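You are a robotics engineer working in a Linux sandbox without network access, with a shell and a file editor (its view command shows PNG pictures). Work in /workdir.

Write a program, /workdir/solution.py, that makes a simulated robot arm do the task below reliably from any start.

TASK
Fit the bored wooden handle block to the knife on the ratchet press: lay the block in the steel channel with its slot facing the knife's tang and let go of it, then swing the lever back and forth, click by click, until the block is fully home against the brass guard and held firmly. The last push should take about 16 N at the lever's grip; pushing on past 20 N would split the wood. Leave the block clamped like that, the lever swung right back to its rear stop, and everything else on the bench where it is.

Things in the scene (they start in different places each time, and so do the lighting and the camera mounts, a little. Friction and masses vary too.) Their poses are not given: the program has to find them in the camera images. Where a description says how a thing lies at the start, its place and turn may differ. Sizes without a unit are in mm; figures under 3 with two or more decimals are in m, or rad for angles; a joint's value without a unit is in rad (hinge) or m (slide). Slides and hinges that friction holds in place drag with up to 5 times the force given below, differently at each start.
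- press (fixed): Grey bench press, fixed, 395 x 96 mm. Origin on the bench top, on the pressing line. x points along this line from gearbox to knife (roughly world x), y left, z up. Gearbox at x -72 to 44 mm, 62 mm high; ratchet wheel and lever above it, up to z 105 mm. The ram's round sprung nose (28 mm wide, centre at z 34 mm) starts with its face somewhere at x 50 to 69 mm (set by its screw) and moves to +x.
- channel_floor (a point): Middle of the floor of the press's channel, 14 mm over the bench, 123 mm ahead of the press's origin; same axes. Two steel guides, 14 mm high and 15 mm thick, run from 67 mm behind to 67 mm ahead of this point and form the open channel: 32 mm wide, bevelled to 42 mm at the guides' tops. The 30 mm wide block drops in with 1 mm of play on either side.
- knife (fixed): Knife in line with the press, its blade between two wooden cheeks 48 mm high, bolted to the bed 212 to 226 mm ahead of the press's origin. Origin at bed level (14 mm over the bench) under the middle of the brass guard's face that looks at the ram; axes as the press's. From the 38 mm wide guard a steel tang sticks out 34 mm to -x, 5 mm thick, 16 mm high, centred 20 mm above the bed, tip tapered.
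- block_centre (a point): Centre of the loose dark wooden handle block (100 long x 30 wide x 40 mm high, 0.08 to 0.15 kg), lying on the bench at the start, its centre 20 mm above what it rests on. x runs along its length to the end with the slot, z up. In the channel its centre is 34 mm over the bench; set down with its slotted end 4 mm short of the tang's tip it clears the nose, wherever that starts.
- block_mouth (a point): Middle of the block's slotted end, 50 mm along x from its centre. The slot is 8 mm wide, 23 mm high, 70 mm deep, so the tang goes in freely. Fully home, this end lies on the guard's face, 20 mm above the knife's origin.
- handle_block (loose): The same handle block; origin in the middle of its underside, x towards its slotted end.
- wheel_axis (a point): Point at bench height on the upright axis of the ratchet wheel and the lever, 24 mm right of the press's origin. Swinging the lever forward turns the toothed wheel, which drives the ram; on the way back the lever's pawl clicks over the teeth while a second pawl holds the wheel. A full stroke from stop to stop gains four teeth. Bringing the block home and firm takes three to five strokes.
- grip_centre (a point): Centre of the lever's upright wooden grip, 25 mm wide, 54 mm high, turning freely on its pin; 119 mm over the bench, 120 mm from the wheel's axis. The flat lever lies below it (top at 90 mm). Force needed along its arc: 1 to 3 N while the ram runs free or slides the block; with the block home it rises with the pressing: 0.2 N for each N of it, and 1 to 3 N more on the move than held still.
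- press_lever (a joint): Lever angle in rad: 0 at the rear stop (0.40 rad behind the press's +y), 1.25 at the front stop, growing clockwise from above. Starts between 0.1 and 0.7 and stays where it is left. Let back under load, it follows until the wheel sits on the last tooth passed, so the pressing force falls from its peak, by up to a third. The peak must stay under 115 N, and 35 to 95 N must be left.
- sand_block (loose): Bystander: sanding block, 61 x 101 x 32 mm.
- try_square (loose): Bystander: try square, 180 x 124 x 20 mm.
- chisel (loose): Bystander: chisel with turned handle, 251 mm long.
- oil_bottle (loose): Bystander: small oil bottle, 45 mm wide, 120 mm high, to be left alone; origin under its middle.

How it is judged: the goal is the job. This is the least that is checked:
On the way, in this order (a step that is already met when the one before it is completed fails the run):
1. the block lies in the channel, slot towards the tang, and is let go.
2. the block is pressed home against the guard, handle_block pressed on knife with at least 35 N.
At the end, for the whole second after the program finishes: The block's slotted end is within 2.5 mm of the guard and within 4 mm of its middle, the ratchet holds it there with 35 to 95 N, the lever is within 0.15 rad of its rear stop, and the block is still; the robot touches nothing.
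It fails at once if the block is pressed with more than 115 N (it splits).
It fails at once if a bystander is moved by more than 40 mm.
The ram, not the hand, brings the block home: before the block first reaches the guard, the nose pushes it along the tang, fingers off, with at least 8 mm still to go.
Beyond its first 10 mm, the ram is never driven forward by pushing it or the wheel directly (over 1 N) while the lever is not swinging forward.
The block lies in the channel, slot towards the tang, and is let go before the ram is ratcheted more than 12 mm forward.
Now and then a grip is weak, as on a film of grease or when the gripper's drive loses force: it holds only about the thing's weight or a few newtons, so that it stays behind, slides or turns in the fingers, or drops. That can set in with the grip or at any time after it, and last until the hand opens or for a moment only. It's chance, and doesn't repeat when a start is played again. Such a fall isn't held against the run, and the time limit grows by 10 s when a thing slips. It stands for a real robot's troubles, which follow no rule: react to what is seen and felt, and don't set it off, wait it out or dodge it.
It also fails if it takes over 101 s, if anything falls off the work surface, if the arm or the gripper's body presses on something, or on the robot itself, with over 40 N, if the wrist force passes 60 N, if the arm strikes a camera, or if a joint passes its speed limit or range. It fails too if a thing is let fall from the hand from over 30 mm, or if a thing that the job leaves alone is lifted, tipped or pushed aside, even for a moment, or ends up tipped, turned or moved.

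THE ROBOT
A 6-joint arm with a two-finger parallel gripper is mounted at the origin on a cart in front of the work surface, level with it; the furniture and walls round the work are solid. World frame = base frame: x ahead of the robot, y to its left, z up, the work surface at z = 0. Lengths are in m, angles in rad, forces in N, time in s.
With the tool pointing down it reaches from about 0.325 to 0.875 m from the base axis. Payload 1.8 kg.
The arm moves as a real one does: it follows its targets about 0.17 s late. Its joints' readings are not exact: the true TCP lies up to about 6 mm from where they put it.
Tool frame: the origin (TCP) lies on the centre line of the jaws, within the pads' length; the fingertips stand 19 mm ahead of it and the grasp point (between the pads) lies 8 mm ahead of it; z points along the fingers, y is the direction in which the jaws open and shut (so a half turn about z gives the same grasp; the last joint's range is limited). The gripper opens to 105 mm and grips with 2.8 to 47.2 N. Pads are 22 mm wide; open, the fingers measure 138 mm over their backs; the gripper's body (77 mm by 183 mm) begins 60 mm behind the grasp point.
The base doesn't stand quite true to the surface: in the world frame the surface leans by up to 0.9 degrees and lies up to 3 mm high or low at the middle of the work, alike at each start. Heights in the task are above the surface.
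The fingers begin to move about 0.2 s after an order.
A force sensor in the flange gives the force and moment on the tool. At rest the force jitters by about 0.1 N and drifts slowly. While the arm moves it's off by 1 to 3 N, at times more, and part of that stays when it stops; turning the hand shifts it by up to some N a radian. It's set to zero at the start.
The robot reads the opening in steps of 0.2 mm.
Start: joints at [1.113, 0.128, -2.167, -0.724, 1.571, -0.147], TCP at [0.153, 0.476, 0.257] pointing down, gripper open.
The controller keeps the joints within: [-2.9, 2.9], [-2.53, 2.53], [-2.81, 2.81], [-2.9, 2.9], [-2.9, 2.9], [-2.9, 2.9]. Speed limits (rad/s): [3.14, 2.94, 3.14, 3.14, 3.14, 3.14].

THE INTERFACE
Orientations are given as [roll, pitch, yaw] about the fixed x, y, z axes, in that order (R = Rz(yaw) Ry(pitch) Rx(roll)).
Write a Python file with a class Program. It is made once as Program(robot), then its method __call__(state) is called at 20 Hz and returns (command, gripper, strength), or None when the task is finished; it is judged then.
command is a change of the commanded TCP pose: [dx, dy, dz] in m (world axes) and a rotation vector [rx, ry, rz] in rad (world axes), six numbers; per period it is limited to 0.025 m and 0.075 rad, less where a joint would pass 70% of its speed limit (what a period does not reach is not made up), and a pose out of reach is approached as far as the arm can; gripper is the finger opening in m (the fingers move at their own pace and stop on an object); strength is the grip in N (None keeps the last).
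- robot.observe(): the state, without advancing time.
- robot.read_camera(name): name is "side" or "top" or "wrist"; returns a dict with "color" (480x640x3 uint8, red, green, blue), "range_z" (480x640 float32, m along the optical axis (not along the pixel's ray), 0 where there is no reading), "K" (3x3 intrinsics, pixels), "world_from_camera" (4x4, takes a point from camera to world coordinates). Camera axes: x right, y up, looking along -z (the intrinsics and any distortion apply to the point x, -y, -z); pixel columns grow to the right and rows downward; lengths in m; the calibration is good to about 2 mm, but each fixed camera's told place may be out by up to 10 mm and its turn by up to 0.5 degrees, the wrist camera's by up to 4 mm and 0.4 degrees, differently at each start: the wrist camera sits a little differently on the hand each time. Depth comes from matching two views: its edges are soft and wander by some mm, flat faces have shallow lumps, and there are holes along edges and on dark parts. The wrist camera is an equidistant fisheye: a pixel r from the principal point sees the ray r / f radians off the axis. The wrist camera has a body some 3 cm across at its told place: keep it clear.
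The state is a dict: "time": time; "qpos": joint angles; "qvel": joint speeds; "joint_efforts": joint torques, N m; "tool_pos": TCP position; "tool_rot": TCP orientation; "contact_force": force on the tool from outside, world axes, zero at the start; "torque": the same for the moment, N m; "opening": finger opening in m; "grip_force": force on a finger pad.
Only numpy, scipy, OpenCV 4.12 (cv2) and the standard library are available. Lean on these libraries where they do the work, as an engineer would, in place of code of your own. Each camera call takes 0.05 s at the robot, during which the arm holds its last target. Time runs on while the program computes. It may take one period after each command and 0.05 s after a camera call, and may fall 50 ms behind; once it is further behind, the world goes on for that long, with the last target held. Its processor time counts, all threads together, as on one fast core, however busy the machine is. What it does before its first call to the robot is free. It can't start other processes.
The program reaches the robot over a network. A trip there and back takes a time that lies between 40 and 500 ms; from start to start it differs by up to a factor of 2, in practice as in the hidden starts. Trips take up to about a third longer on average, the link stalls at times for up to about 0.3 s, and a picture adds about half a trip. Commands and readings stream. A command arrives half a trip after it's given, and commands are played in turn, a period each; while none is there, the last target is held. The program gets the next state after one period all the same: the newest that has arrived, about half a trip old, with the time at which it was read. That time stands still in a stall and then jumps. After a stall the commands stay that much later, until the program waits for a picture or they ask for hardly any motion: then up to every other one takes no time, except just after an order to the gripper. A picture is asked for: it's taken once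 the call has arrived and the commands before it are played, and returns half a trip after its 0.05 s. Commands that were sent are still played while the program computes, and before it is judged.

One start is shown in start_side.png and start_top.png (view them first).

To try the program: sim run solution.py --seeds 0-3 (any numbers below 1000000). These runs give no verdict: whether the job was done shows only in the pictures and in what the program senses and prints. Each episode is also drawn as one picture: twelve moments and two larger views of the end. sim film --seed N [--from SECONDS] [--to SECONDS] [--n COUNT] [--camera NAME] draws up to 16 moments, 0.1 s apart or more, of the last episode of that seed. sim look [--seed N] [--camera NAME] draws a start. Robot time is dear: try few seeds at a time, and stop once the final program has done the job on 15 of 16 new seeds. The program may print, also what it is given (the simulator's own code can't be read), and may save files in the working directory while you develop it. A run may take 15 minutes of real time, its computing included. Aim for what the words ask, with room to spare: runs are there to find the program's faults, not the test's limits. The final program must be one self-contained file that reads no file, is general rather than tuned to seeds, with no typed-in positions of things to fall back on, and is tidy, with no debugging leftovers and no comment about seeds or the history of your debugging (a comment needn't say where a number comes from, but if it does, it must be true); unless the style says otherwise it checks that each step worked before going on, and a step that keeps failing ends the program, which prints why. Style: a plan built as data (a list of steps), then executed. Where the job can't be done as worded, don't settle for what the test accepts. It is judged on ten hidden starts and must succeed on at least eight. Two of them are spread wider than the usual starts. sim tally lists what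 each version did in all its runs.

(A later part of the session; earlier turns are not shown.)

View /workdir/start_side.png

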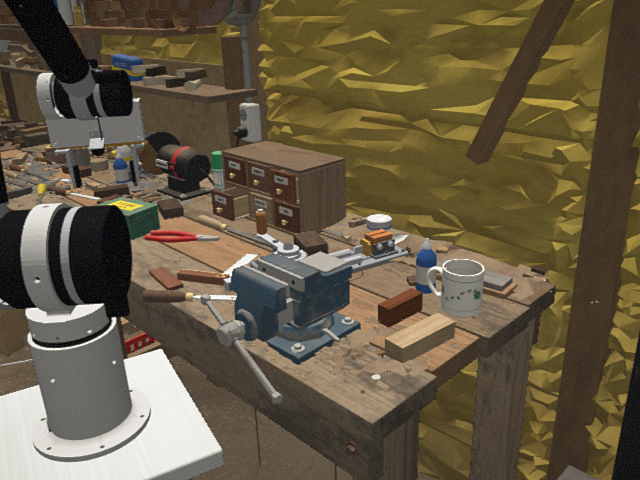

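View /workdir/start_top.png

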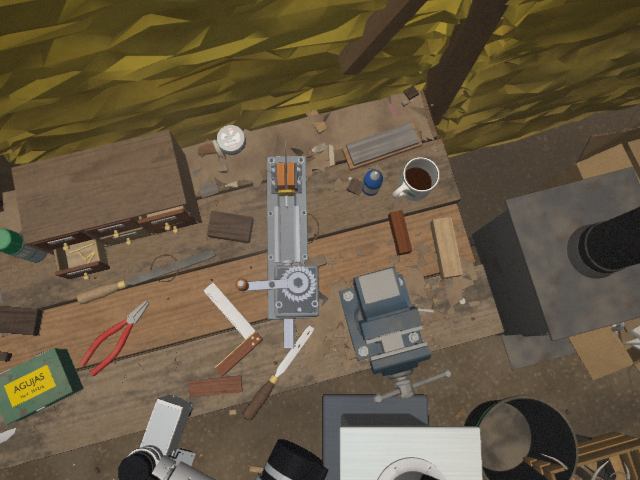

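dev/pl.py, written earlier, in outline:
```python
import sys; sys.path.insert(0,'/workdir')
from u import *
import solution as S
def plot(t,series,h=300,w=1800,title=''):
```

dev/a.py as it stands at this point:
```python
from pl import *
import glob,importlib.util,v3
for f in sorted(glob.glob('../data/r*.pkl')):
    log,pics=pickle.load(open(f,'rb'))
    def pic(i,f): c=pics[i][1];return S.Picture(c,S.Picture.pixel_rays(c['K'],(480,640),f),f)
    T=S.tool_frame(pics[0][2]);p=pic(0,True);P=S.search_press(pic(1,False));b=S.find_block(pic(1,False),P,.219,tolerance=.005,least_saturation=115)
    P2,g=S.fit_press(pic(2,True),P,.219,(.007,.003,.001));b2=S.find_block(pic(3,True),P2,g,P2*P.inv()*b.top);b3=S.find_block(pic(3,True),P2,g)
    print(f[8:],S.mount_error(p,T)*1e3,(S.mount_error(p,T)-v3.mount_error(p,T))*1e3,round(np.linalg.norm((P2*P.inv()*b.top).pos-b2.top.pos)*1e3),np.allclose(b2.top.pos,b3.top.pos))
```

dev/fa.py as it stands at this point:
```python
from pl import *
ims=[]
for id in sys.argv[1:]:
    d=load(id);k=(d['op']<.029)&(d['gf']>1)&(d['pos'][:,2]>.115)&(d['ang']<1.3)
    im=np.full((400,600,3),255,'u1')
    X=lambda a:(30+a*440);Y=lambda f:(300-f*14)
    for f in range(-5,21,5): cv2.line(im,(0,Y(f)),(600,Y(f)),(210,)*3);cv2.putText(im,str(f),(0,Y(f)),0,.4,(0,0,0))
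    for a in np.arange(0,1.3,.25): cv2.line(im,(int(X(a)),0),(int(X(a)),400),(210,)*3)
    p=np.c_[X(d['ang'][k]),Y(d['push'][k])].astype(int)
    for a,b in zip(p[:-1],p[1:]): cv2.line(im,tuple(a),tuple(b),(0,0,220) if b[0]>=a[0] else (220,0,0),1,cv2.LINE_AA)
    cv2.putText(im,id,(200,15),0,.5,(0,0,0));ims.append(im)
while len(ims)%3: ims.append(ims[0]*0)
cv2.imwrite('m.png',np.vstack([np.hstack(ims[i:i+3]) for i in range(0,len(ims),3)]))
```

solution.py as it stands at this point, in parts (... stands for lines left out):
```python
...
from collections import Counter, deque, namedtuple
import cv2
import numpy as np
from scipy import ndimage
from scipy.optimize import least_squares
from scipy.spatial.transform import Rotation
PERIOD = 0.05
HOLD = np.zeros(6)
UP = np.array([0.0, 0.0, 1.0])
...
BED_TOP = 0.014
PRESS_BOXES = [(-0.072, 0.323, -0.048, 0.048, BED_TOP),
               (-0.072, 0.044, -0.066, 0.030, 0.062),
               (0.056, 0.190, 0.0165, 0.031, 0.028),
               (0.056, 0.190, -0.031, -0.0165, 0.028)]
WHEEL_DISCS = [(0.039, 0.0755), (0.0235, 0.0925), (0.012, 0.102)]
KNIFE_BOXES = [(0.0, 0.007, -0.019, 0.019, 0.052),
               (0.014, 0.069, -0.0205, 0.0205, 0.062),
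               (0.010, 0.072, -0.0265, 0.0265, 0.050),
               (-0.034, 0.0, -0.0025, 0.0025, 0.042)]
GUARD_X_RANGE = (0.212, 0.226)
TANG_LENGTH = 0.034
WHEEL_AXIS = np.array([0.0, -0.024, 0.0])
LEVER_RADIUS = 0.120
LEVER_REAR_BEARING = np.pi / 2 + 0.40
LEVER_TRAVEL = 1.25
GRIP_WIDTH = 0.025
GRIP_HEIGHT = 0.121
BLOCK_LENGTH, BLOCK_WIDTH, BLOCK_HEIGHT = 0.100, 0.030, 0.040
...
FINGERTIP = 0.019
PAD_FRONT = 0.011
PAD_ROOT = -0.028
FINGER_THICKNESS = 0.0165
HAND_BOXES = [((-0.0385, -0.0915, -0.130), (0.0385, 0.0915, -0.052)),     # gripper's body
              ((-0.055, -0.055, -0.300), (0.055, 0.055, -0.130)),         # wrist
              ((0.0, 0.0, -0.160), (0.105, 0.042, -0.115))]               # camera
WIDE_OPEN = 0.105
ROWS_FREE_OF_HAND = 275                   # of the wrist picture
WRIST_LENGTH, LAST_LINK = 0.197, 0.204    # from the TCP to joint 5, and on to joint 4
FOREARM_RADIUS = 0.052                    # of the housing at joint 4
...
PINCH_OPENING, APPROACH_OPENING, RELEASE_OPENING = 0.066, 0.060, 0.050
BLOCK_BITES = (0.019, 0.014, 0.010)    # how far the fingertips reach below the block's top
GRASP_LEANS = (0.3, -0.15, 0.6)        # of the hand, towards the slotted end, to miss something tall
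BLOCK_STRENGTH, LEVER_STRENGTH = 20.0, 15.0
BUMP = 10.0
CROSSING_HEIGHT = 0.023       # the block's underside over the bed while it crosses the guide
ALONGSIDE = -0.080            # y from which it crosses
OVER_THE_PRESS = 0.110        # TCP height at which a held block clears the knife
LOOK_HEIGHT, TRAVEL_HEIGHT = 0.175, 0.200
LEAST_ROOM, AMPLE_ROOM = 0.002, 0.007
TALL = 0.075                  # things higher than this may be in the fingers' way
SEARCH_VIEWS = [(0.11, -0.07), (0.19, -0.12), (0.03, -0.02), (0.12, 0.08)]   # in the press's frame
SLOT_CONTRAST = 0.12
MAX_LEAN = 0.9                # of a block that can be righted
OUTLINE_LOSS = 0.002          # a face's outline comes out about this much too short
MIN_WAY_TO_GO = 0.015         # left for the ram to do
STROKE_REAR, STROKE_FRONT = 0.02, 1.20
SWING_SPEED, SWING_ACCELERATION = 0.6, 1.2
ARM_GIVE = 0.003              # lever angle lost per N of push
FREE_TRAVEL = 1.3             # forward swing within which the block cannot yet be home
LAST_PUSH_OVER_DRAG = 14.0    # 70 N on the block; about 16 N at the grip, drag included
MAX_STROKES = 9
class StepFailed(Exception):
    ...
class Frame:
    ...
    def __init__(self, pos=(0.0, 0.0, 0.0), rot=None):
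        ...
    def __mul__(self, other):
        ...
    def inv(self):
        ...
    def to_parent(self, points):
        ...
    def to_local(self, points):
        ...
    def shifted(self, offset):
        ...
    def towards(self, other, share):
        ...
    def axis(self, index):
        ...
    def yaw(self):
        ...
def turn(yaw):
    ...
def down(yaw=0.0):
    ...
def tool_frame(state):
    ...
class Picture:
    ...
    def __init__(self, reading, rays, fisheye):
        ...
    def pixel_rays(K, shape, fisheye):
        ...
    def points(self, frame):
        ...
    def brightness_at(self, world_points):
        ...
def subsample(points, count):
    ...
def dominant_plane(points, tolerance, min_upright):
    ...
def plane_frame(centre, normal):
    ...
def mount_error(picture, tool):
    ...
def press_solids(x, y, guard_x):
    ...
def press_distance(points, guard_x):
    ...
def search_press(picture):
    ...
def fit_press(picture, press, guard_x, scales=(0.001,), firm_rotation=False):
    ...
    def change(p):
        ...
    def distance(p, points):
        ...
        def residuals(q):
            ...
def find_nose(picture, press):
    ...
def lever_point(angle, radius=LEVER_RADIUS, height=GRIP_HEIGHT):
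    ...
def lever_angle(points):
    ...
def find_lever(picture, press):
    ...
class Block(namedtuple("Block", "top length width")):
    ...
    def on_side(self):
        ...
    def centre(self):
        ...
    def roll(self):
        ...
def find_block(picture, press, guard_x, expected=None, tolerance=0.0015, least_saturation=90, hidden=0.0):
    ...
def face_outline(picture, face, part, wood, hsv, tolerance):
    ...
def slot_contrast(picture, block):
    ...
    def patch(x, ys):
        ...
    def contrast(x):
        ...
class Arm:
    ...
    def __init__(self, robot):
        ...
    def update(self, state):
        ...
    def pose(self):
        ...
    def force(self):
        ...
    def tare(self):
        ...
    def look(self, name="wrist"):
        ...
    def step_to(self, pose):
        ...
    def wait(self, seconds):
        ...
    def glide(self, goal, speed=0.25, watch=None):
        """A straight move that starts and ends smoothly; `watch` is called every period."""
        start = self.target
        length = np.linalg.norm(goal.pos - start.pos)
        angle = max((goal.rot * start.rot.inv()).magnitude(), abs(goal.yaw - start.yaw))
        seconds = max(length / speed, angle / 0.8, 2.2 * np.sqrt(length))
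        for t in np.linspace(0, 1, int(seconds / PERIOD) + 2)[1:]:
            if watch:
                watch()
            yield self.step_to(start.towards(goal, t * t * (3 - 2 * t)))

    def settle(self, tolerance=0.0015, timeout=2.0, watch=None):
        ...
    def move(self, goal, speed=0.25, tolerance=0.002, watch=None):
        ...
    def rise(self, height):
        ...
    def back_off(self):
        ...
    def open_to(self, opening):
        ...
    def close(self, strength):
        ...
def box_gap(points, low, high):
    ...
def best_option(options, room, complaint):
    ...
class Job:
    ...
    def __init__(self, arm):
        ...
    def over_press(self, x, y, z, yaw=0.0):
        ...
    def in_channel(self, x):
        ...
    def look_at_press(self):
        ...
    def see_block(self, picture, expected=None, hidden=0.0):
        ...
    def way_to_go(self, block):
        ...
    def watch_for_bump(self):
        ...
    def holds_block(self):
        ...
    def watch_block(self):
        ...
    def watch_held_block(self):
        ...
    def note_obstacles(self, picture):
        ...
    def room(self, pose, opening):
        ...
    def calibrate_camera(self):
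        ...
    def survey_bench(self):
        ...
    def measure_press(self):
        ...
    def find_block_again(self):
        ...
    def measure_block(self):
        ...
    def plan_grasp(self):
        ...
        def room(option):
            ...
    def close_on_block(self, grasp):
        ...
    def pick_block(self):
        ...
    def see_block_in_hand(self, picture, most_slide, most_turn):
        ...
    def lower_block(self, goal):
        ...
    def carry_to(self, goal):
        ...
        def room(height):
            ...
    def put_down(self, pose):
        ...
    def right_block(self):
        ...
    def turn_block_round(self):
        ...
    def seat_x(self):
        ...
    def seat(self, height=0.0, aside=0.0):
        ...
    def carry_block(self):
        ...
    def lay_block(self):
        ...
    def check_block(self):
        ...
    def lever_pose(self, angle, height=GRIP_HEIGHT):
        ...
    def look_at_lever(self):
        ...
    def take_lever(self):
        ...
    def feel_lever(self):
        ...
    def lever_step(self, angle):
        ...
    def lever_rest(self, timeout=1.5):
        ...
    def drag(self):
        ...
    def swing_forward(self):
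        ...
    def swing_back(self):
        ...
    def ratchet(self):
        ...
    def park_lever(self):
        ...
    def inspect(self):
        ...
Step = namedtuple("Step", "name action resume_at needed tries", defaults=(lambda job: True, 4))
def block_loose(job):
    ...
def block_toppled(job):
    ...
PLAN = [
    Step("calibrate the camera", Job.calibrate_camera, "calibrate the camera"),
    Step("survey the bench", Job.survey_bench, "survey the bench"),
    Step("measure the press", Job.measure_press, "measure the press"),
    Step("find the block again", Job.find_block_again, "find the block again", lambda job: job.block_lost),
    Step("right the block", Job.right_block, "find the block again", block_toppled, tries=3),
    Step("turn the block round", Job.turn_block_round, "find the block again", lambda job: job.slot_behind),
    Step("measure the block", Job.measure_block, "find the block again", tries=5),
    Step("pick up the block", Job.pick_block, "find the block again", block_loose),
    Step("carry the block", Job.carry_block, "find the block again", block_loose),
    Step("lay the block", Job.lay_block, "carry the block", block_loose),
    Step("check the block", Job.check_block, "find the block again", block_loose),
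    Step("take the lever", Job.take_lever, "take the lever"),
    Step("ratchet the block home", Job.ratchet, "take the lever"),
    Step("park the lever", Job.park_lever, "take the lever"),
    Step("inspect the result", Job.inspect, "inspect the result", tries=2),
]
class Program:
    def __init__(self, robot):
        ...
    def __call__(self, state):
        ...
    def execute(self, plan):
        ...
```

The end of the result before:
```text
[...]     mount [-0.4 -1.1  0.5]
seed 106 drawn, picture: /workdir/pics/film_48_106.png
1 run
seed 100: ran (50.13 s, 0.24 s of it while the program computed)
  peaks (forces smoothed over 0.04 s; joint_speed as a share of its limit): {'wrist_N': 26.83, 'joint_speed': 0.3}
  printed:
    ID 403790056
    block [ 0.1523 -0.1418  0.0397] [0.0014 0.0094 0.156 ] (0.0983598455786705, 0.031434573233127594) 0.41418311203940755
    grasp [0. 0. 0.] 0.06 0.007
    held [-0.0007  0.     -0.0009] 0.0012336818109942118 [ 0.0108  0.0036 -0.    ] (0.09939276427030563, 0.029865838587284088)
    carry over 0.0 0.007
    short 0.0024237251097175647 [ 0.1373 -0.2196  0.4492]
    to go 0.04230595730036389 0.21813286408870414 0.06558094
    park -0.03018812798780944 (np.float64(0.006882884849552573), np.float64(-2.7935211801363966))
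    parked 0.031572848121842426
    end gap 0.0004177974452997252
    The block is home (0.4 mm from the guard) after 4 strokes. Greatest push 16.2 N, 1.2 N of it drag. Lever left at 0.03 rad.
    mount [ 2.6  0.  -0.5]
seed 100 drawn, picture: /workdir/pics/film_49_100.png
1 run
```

```bash
cd /workdir; sed -i 's|angle / 0.8, 2.2|angle / 0.7, 2.2|' solution.py dev/full.py; awk 'length>120' solution.py; sim run solution.py --seeds 200-207 | grep -v picture
```

View /workdir/pics/film_48_106.png

```text
seed 200: ran (57.89 s, 0.12 s of it while the program computed)
  peaks (forces smoothed over 0.04 s; joint_speed as a share of its limit): {'wrist_N': 33.11, 'joint_speed': 0.27}
  printed:
    The block is home (0.7 mm from the guard) after 5 strokes. Greatest push 18.0 N, 3.7 N of it drag. Lever left at 0.03 rad.
seed 201: ran (50.93 s, 0.1 s of it while the program computed)
  peaks (forces smoothed over 0.04 s; joint_speed as a share of its limit): {'wrist_N': 25.25, 'joint_speed': 0.33}
  printed:
    The block is home (-0.0 mm from the guard) after 4 strokes. Greatest push 17.2 N, 3.1 N of it drag. Lever left at 0.03 rad.
seed 202: ran (52.96 s, 0.17 s of it while the program computed)
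  peaks (forces smoothed over 0.04 s; joint_speed as a share of its limit): {'wrist_N': 23.82, 'joint_speed': 0.42}
  printed:
    The block is home (0.7 mm from the guard) after 4 strokes. Greatest push 17.7 N, 3.0 N of it drag. Lever left at 0.03 rad.
seed 203: ran (52.38 s, 0.28 s of it while the program computed)
  peaks (forces smoothed over 0.04 s; joint_speed as a share of its limit): {'wrist_N': 30.67, 'joint_speed': 0.28}
  printed:
    The block is home (-0.1 mm from the guard) after 4 strokes. Greatest push 16.3 N, 1.8 N of it drag. Lever left at 0.03 rad.
seed 204: ran (51.07 s, 0.19 s of it while the program computed)
  peaks (forces smoothed over 0.04 s; joint_speed as a share of its limit): {'wrist_N': 30.75, 'joint_speed': 0.27}
  printed:
    The block is home (-0.4 mm from the guard) after 4 strokes. Greatest push 16.0 N, 1.5 N of it drag. Lever left at 0.03 rad.
seed 205: ran (52.14 s, 0.17 s of it while the program computed)
  peaks (forces smoothed over 0.04 s; joint_speed as a share of its limit): {'wrist_N': 28.55, 'joint_speed': 0.27}
  printed:
    The block is home (-0.8 mm from the guard) after 4 strokes. Greatest push 16.2 N, 1.7 N of it drag. Lever left at 0.03 rad.
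seed 206: ran (50.88 s, 0.17 s of it while the program computed)
  peaks (forces smoothed over 0.04 s; joint_speed as a share of its limit): {'wrist_N': 30.36, 'joint_speed': 0.31}
  printed:
    The block is home (1.2 mm from the guard) after 4 strokes. Greatest push 16.3 N, 1.9 N of it drag. Lever left at 0.03 rad.
seed 207: ran (56.97 s, 0.17 s of it while the program computed)
  peaks (forces smoothed over 0.04 s; joint_speed as a share of its limit): {'wrist_N': 29.0, 'joint_speed': 0.3}
  printed:
    The block is home (0.9 mm from the guard) after 5 strokes. Greatest push 16.7 N, 2.5 N of it drag. Lever left at 0.03 rad.
8 run
```

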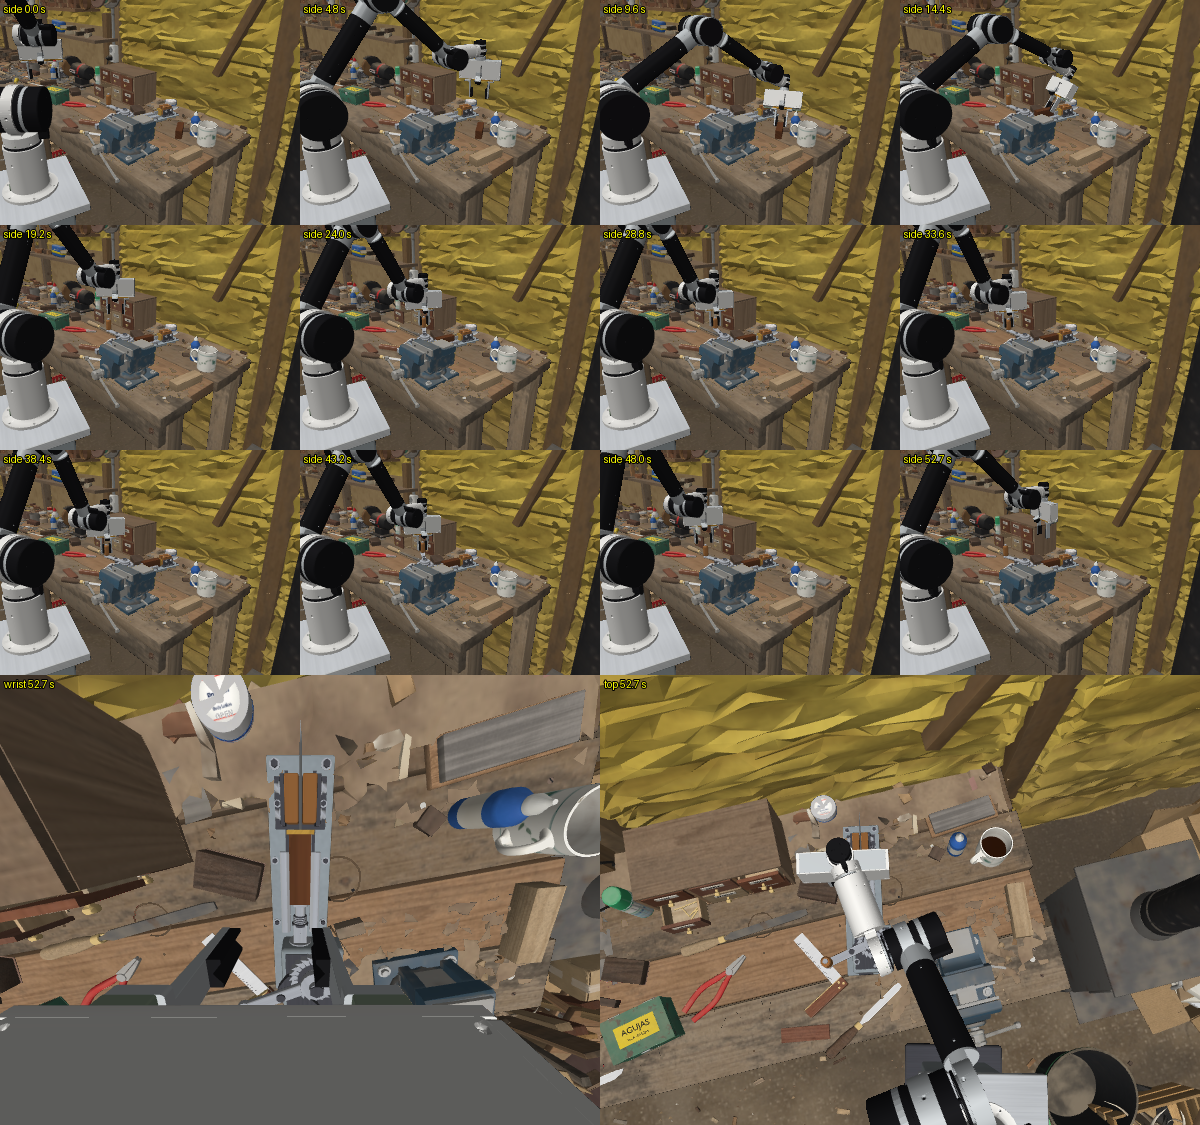

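```bash
cd /workdir; sim run solution.py --seeds 208-215 | grep -v picture; cd dev; cat > a.py <<'E'
from pl import *
pics=load('351597210')['pics']
for k in (2,-1):
    c=pics[k][1];P=cloud(c,True);h=cv2.cvtColor(c['color'],cv2.COLOR_RGB2HSV);m=(abs(h[...,0].astype(int)-110)<10)&(h[...,1]>130)&(P[...,2]>.06)&(P[...,0]>.6);print(np.median(P[m],0)*1e3)
E
python3 a.py; python3 fa.py 351597210 403790056 566661289 960031783 833620363 717027125; cd ..; sim tally | tail -8
```

View /workdir/dev/m.png

```text
seed 208: ran (59.17 s, 0.13 s of it while the program computed)
  peaks (forces smoothed over 0.04 s; joint_speed as a share of its limit): {'wrist_N': 26.98, 'joint_speed': 0.28}
  printed:
    The block is home (1.0 mm from the guard) after 4 strokes. Greatest push 16.3 N, 1.9 N of it drag. Lever left at 0.03 rad.
seed 209: ran (56.88 s, 0.12 s of it while the program computed)
  peaks (forces smoothed over 0.04 s; joint_speed as a share of its limit): {'wrist_N': 30.12, 'joint_speed': 0.29}
  printed:
    The block is home (0.6 mm from the guard) after 5 strokes. Greatest push 15.9 N, 1.7 N of it drag. Lever left at 0.03 rad.
seed 210: ran (59.66 s, 0.2 s of it while the program computed)
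  peaks (forces smoothed over 0.04 s; joint_speed as a share of its limit): {'wrist_N': 30.41, 'joint_speed': 0.27}
  printed:
    The block is home (0.7 mm from the guard) after 5 strokes. Greatest push 16.2 N, 1.7 N of it drag. Lever left at 0.03 rad.
seed 211: ran (51.48 s, 0.18 s of it while the program computed)
  peaks (forces smoothed over 0.04 s; joint_speed as a share of its limit): {'wrist_N': 30.58, 'joint_speed': 0.28}
  printed:
    The block is home (1.2 mm from the guard) after 4 strokes. Greatest push 16.1 N, 1.5 N of it drag. Lever left at 0.03 rad.
seed 212: ran (51.09 s, 0.17 s of it while the program computed)
  peaks (forces smoothed over 0.04 s; joint_speed as a share of its limit): {'wrist_N': 24.13, 'joint_speed': 0.28}
  printed:
    The block is home (1.0 mm from the guard) after 4 strokes. Greatest push 17.4 N, 3.0 N of it drag. Lever left at 0.04 rad.
seed 213: ran (55.37 s, 0.16 s of it while the program computed)
  peaks (forces smoothed over 0.04 s; joint_speed as a share of its limit): {'wrist_N': 27.7, 'joint_speed': 0.29}
  printed:
    The block is home (0.5 mm from the guard) after 5 strokes. Greatest push 16.4 N, 1.9 N of it drag. Lever left at 0.03 rad.
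seed 214: ran (53.28 s, 0.12 s of it while the program computed)
  peaks (forces smoothed over 0.04 s; joint_speed as a share of its limit): {'wrist_N': 26.47, 'joint_speed': 0.28}
  printed:
    The block is home (1.3 mm from the guard) after 4 strokes. Greatest push 16.4 N, 1.7 N of it drag. Lever left at 0.03 rad.
seed 215: ran (59.79 s, 0.23 s of it while the program computed)
  peaks (forces smoothed over 0.04 s; joint_speed as a share of its limit): {'wrist_N': 31.82, 'joint_speed': 0.39}
  printed:
    The block is home (0.5 mm from the guard) after 5 strokes. Greatest push 16.7 N, 2.3 N of it drag. Lever left at 0.03 rad.
8 run
[718.8371  81.6369  75.3928]
[721.3304  81.9423  75.6077]
version 23, dev/d.py: 1 runs, on seeds 3; peak wrist force 1 N, highest fall 0 mm, largest shift of a thing to be left alone 0 mm
version 24, dev/d.py: 1 runs, on seeds 14; peak wrist force 28 N, highest fall 0 mm, largest shift of a thing to be left alone 0 mm
version 25, dev/d.py: 1 runs, on seeds 8; peak wrist force 88 N, highest fall 0 mm, largest shift of a thing to be left alone 0 mm
version 26, dev/d.py: 1 runs, on seeds 8; peak wrist force 24 N, highest fall 0 mm, largest shift of a thing to be left alone 0 mm
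version 27, solution.py: 8 runs, on seeds 100-107; peak wrist force 29 N, highest fall 0 mm, largest shift of a thing to be left alone 0 mm
version 28, dev/d.py: 3 runs, on seeds 100,106-107; peak wrist force 6 N, highest fall 0 mm, largest shift of a thing to be left alone 0 mm
version 29, dev/d.py: 2 runs, on seeds 100,106; peak wrist force 27 N, highest fall 0 mm, largest shift of a thing to be left alone 0 mm
version 30, solution.py as it stands: 16 runs, on seeds 200-215; peak wrist force 33 N, highest fall 0 mm, largest shift of a thing to be left alone 0 mm
```

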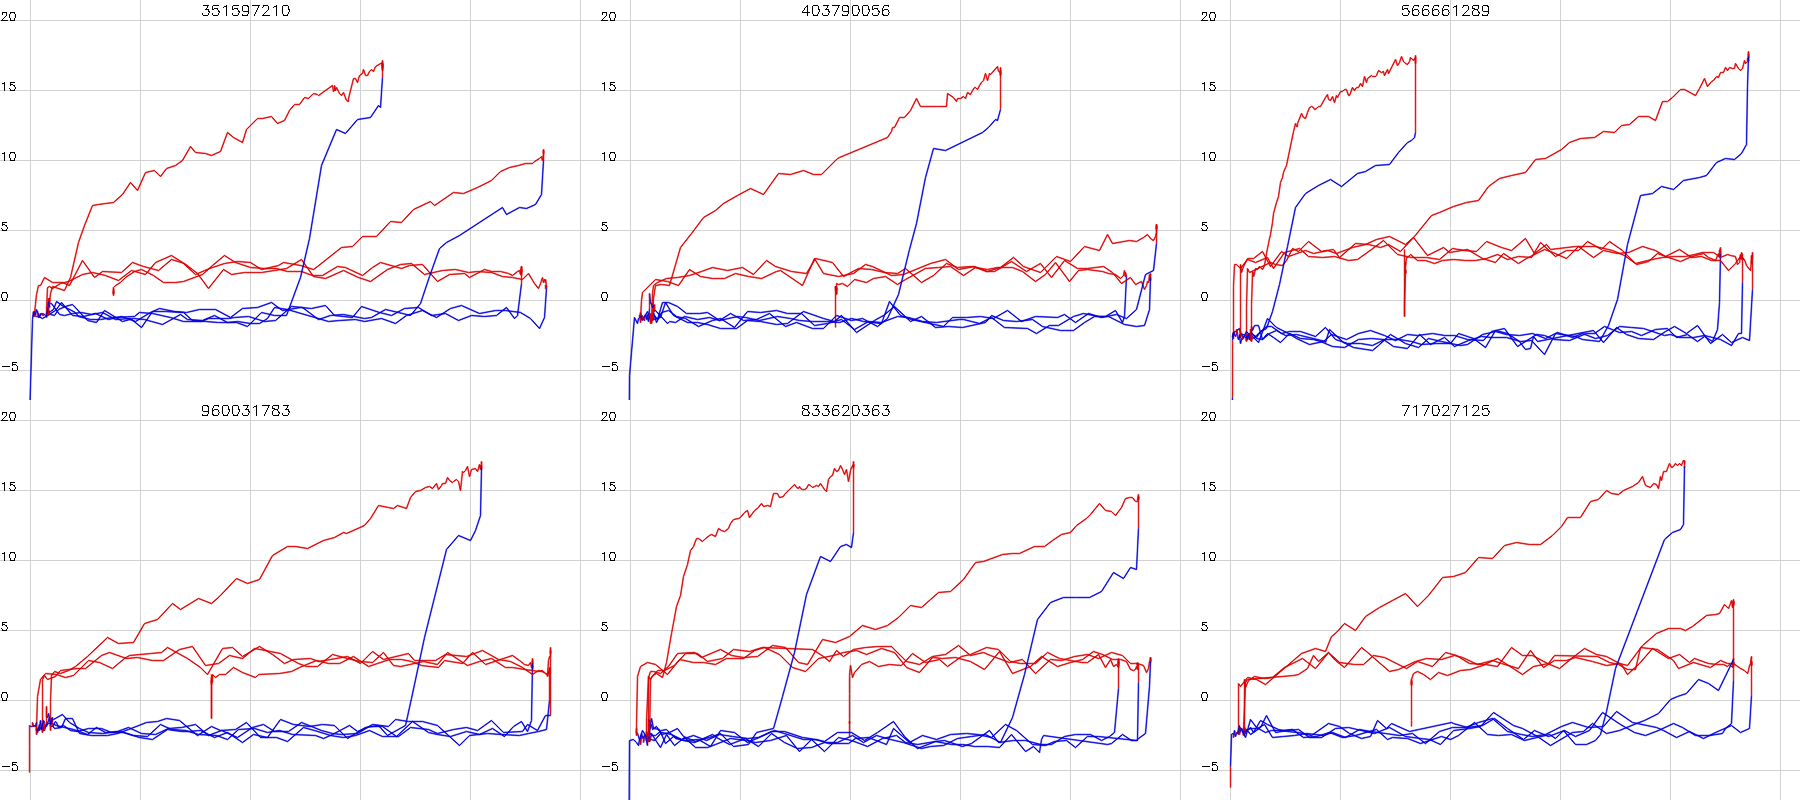

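```bash
cd /workdir; sim tally | cut -c1-190; python3 - <<'E'
import re,ast
s=open('solution.py').read();t=ast.parse(s)
names={n.name for n in ast.walk(t) if isinstance(n,(ast.FunctionDef,ast.ClassDef))}|set(re.findall(r'\b[A-Z][A-Z_]{2,}\b',s))
print([n for n in names if len(re.findall(r'\b'+n+r'\b',s))<2], len(s.splitlines()))
E
grep -n "print(\|open(" solution.py; sed -n 1,75p solution.py
```

```text
versions 1-18: 28 runs
version 19, dev/d7.py: 1 runs, on seeds 7; peak wrist force 41 N, highest fall 4 mm, largest shift of a thing to be left alone 0 mm
version 20, dev/d8.py: 1 runs, on seeds 8; peak wrist force 40 N, highest fall 3 mm, largest shift of a thing to be left alone 0 mm
version 21, dev/d7.py: 1 runs, on seeds 7; peak wrist force 7 N, highest fall 13 mm, largest shift of a thing to be left alone 0 mm
version 22, dev/d8.py: 1 runs, on seeds 8; peak wrist force 24 N, highest fall 21 mm, largest shift of a thing to be left alone 0 mm
version 23, dev/d.py: 1 runs, on seeds 3; peak wrist force 1 N, highest fall 0 mm, largest shift of a thing to be left alone 0 mm
version 24, dev/d.py: 1 runs, on seeds 14; peak wrist force 28 N, highest fall 0 mm, largest shift of a thing to be left alone 0 mm
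version 25, dev/d.py: 1 runs, on seeds 8; peak wrist force 88 N, highest fall 0 mm, largest shift of a thing to be left alone 0 mm
version 26, dev/d.py: 1 runs, on seeds 8; peak wrist force 24 N, highest fall 0 mm, largest shift of a thing to be left alone 0 mm
version 27, solution.py: 8 runs, on seeds 100-107; peak wrist force 29 N, highest fall 0 mm, largest shift of a thing to be left alone 0 mm
version 28, dev/d.py: 3 runs, on seeds 100,106-107; peak wrist force 6 N, highest fall 0 mm, largest shift of a thing to be left alone 0 mm
version 29, dev/d.py: 2 runs, on seeds 100,106; peak wrist force 27 N, highest fall 0 mm, largest shift of a thing to be left alone 0 mm
version 30, solution.py as it stands: 16 runs, on seeds 200-215; peak wrist force 33 N, highest fall 0 mm, largest shift of a thing to be left alone 0 mm
['__call__', '__mul__', 'Program', 'TM_SQDIFF'] 1068
1006:        print(f"The block is home ({to_go * 1000:.1f} mm from the guard) after {self.strokes} strokes. "
1064:                print(f"{self.arm.state['time']:.1f} s, {step.name}: {failure}")
1066:                    print(f"Giving up: '{step.name}' failed {step.tries} times.")
"""Fit the handle block to the knife on the ratchet press.

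The job is the list PLAN at the end of the file. Each step is a generator that yields one arm
command per period and raises StepFailed if what it sees or feels is not what it should be.
Lengths are in m, angles in rad, forces in N.
"""
from collections import Counter, deque, namedtuple

import cv2
import numpy as np
from scipy import ndimage
from scipy.optimize import least_squares
from scipy.spatial.transform import Rotation

PERIOD = 0.05
HOLD = np.zeros(6)
UP = np.array([0.0, 0.0, 1.0])

# The press, in its own frame. Boxes are (x0, x1, y0, y1, top), discs (radius, top).
BED_TOP = 0.014
PRESS_BOXES = [(-0.072, 0.323, -0.048, 0.048, BED_TOP),
               (-0.072, 0.044, -0.066, 0.030, 0.062),
               (0.056, 0.190, 0.0165, 0.031, 0.028),
               (0.056, 0.190, -0.031, -0.0165, 0.028)]
WHEEL_DISCS = [(0.039, 0.0755), (0.0235, 0.0925), (0.012, 0.102)]
KNIFE_BOXES = [(0.0, 0.007, -0.019, 0.019, 0.052),
               (0.014, 0.069, -0.0205, 0.0205, 0.062),
               (0.010, 0.072, -0.0265, 0.0265, 0.050),
               (-0.034, 0.0, -0.0025, 0.0025, 0.042)]
GUARD_X_RANGE = (0.212, 0.226)
TANG_LENGTH = 0.034
WHEEL_AXIS = np.array([0.0, -0.024, 0.0])
LEVER_RADIUS = 0.120
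LEVER_REAR_BEARING = np.pi / 2 + 0.40
LEVER_TRAVEL = 1.25
GRIP_WIDTH = 0.025
GRIP_HEIGHT = 0.121
BLOCK_LENGTH, BLOCK_WIDTH, BLOCK_HEIGHT = 0.100, 0.030, 0.040

# The hand, in the tool frame.
FINGERTIP = 0.019
PAD_FRONT = 0.011
PAD_ROOT = -0.028
FINGER_THICKNESS = 0.0165
HAND_BOXES = [((-0.0385, -0.0915, -0.130), (0.0385, 0.0915, -0.052)),     # gripper's body
              ((-0.055, -0.055, -0.300), (0.055, 0.055, -0.130)),         # wrist
              ((0.0, 0.0, -0.160), (0.105, 0.042, -0.115))]               # camera
WIDE_OPEN = 0.105
ROWS_FREE_OF_HAND = 275                   # of the wrist picture
WRIST_LENGTH, LAST_LINK = 0.197, 0.204    # from the TCP to joint 5, and on to joint 4
FOREARM_RADIUS = 0.052                    # of the housing at joint 4

# How the job is done.
PINCH_OPENING, APPROACH_OPENING, RELEASE_OPENING = 0.066, 0.060, 0.050
BLOCK_BITES = (0.019, 0.014, 0.010)    # how far the fingertips reach below the block's top
GRASP_LEANS = (0.3, -0.15, 0.6)        # of the hand, towards the slotted end, to miss something tall
BLOCK_STRENGTH, LEVER_STRENGTH = 20.0, 15.0
BUMP = 10.0
CROSSING_HEIGHT = 0.023       # the block's underside over the bed while it crosses the guide
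ALONGSIDE = -0.080            # y from which it crosses
OVER_THE_PRESS = 0.110        # TCP height at which a held block clears the knife
LOOK_HEIGHT, TRAVEL_HEIGHT = 0.175, 0.200
LEAST_ROOM, AMPLE_ROOM = 0.002, 0.007
TALL = 0.075                  # things higher than this may be in the fingers' way
SEARCH_VIEWS = [(0.11, -0.07), (0.19, -0.12), (0.03, -0.02), (0.12, 0.08)]   # in the press's frame
SLOT_CONTRAST = 0.12
MAX_LEAN = 0.9                # of a block that can be righted
OUTLINE_LOSS = 0.002          # a face's outline comes out about this much too short
MIN_WAY_TO_GO = 0.015         # left for the ram to do
STROKE_REAR, STROKE_FRONT = 0.02, 1.20
SWING_SPEED, SWING_ACCELERATION = 0.6, 1.2
ARM_GIVE = 0.003              # lever angle lost per N of push
FREE_TRAVEL = 1.3             # forward swing within which the block cannot yet be home
LAST_PUSH_OVER_DRAG = 14.0    # 70 N on the block; about 16 N at the grip, drag included
MAX_STROKES = 9
```

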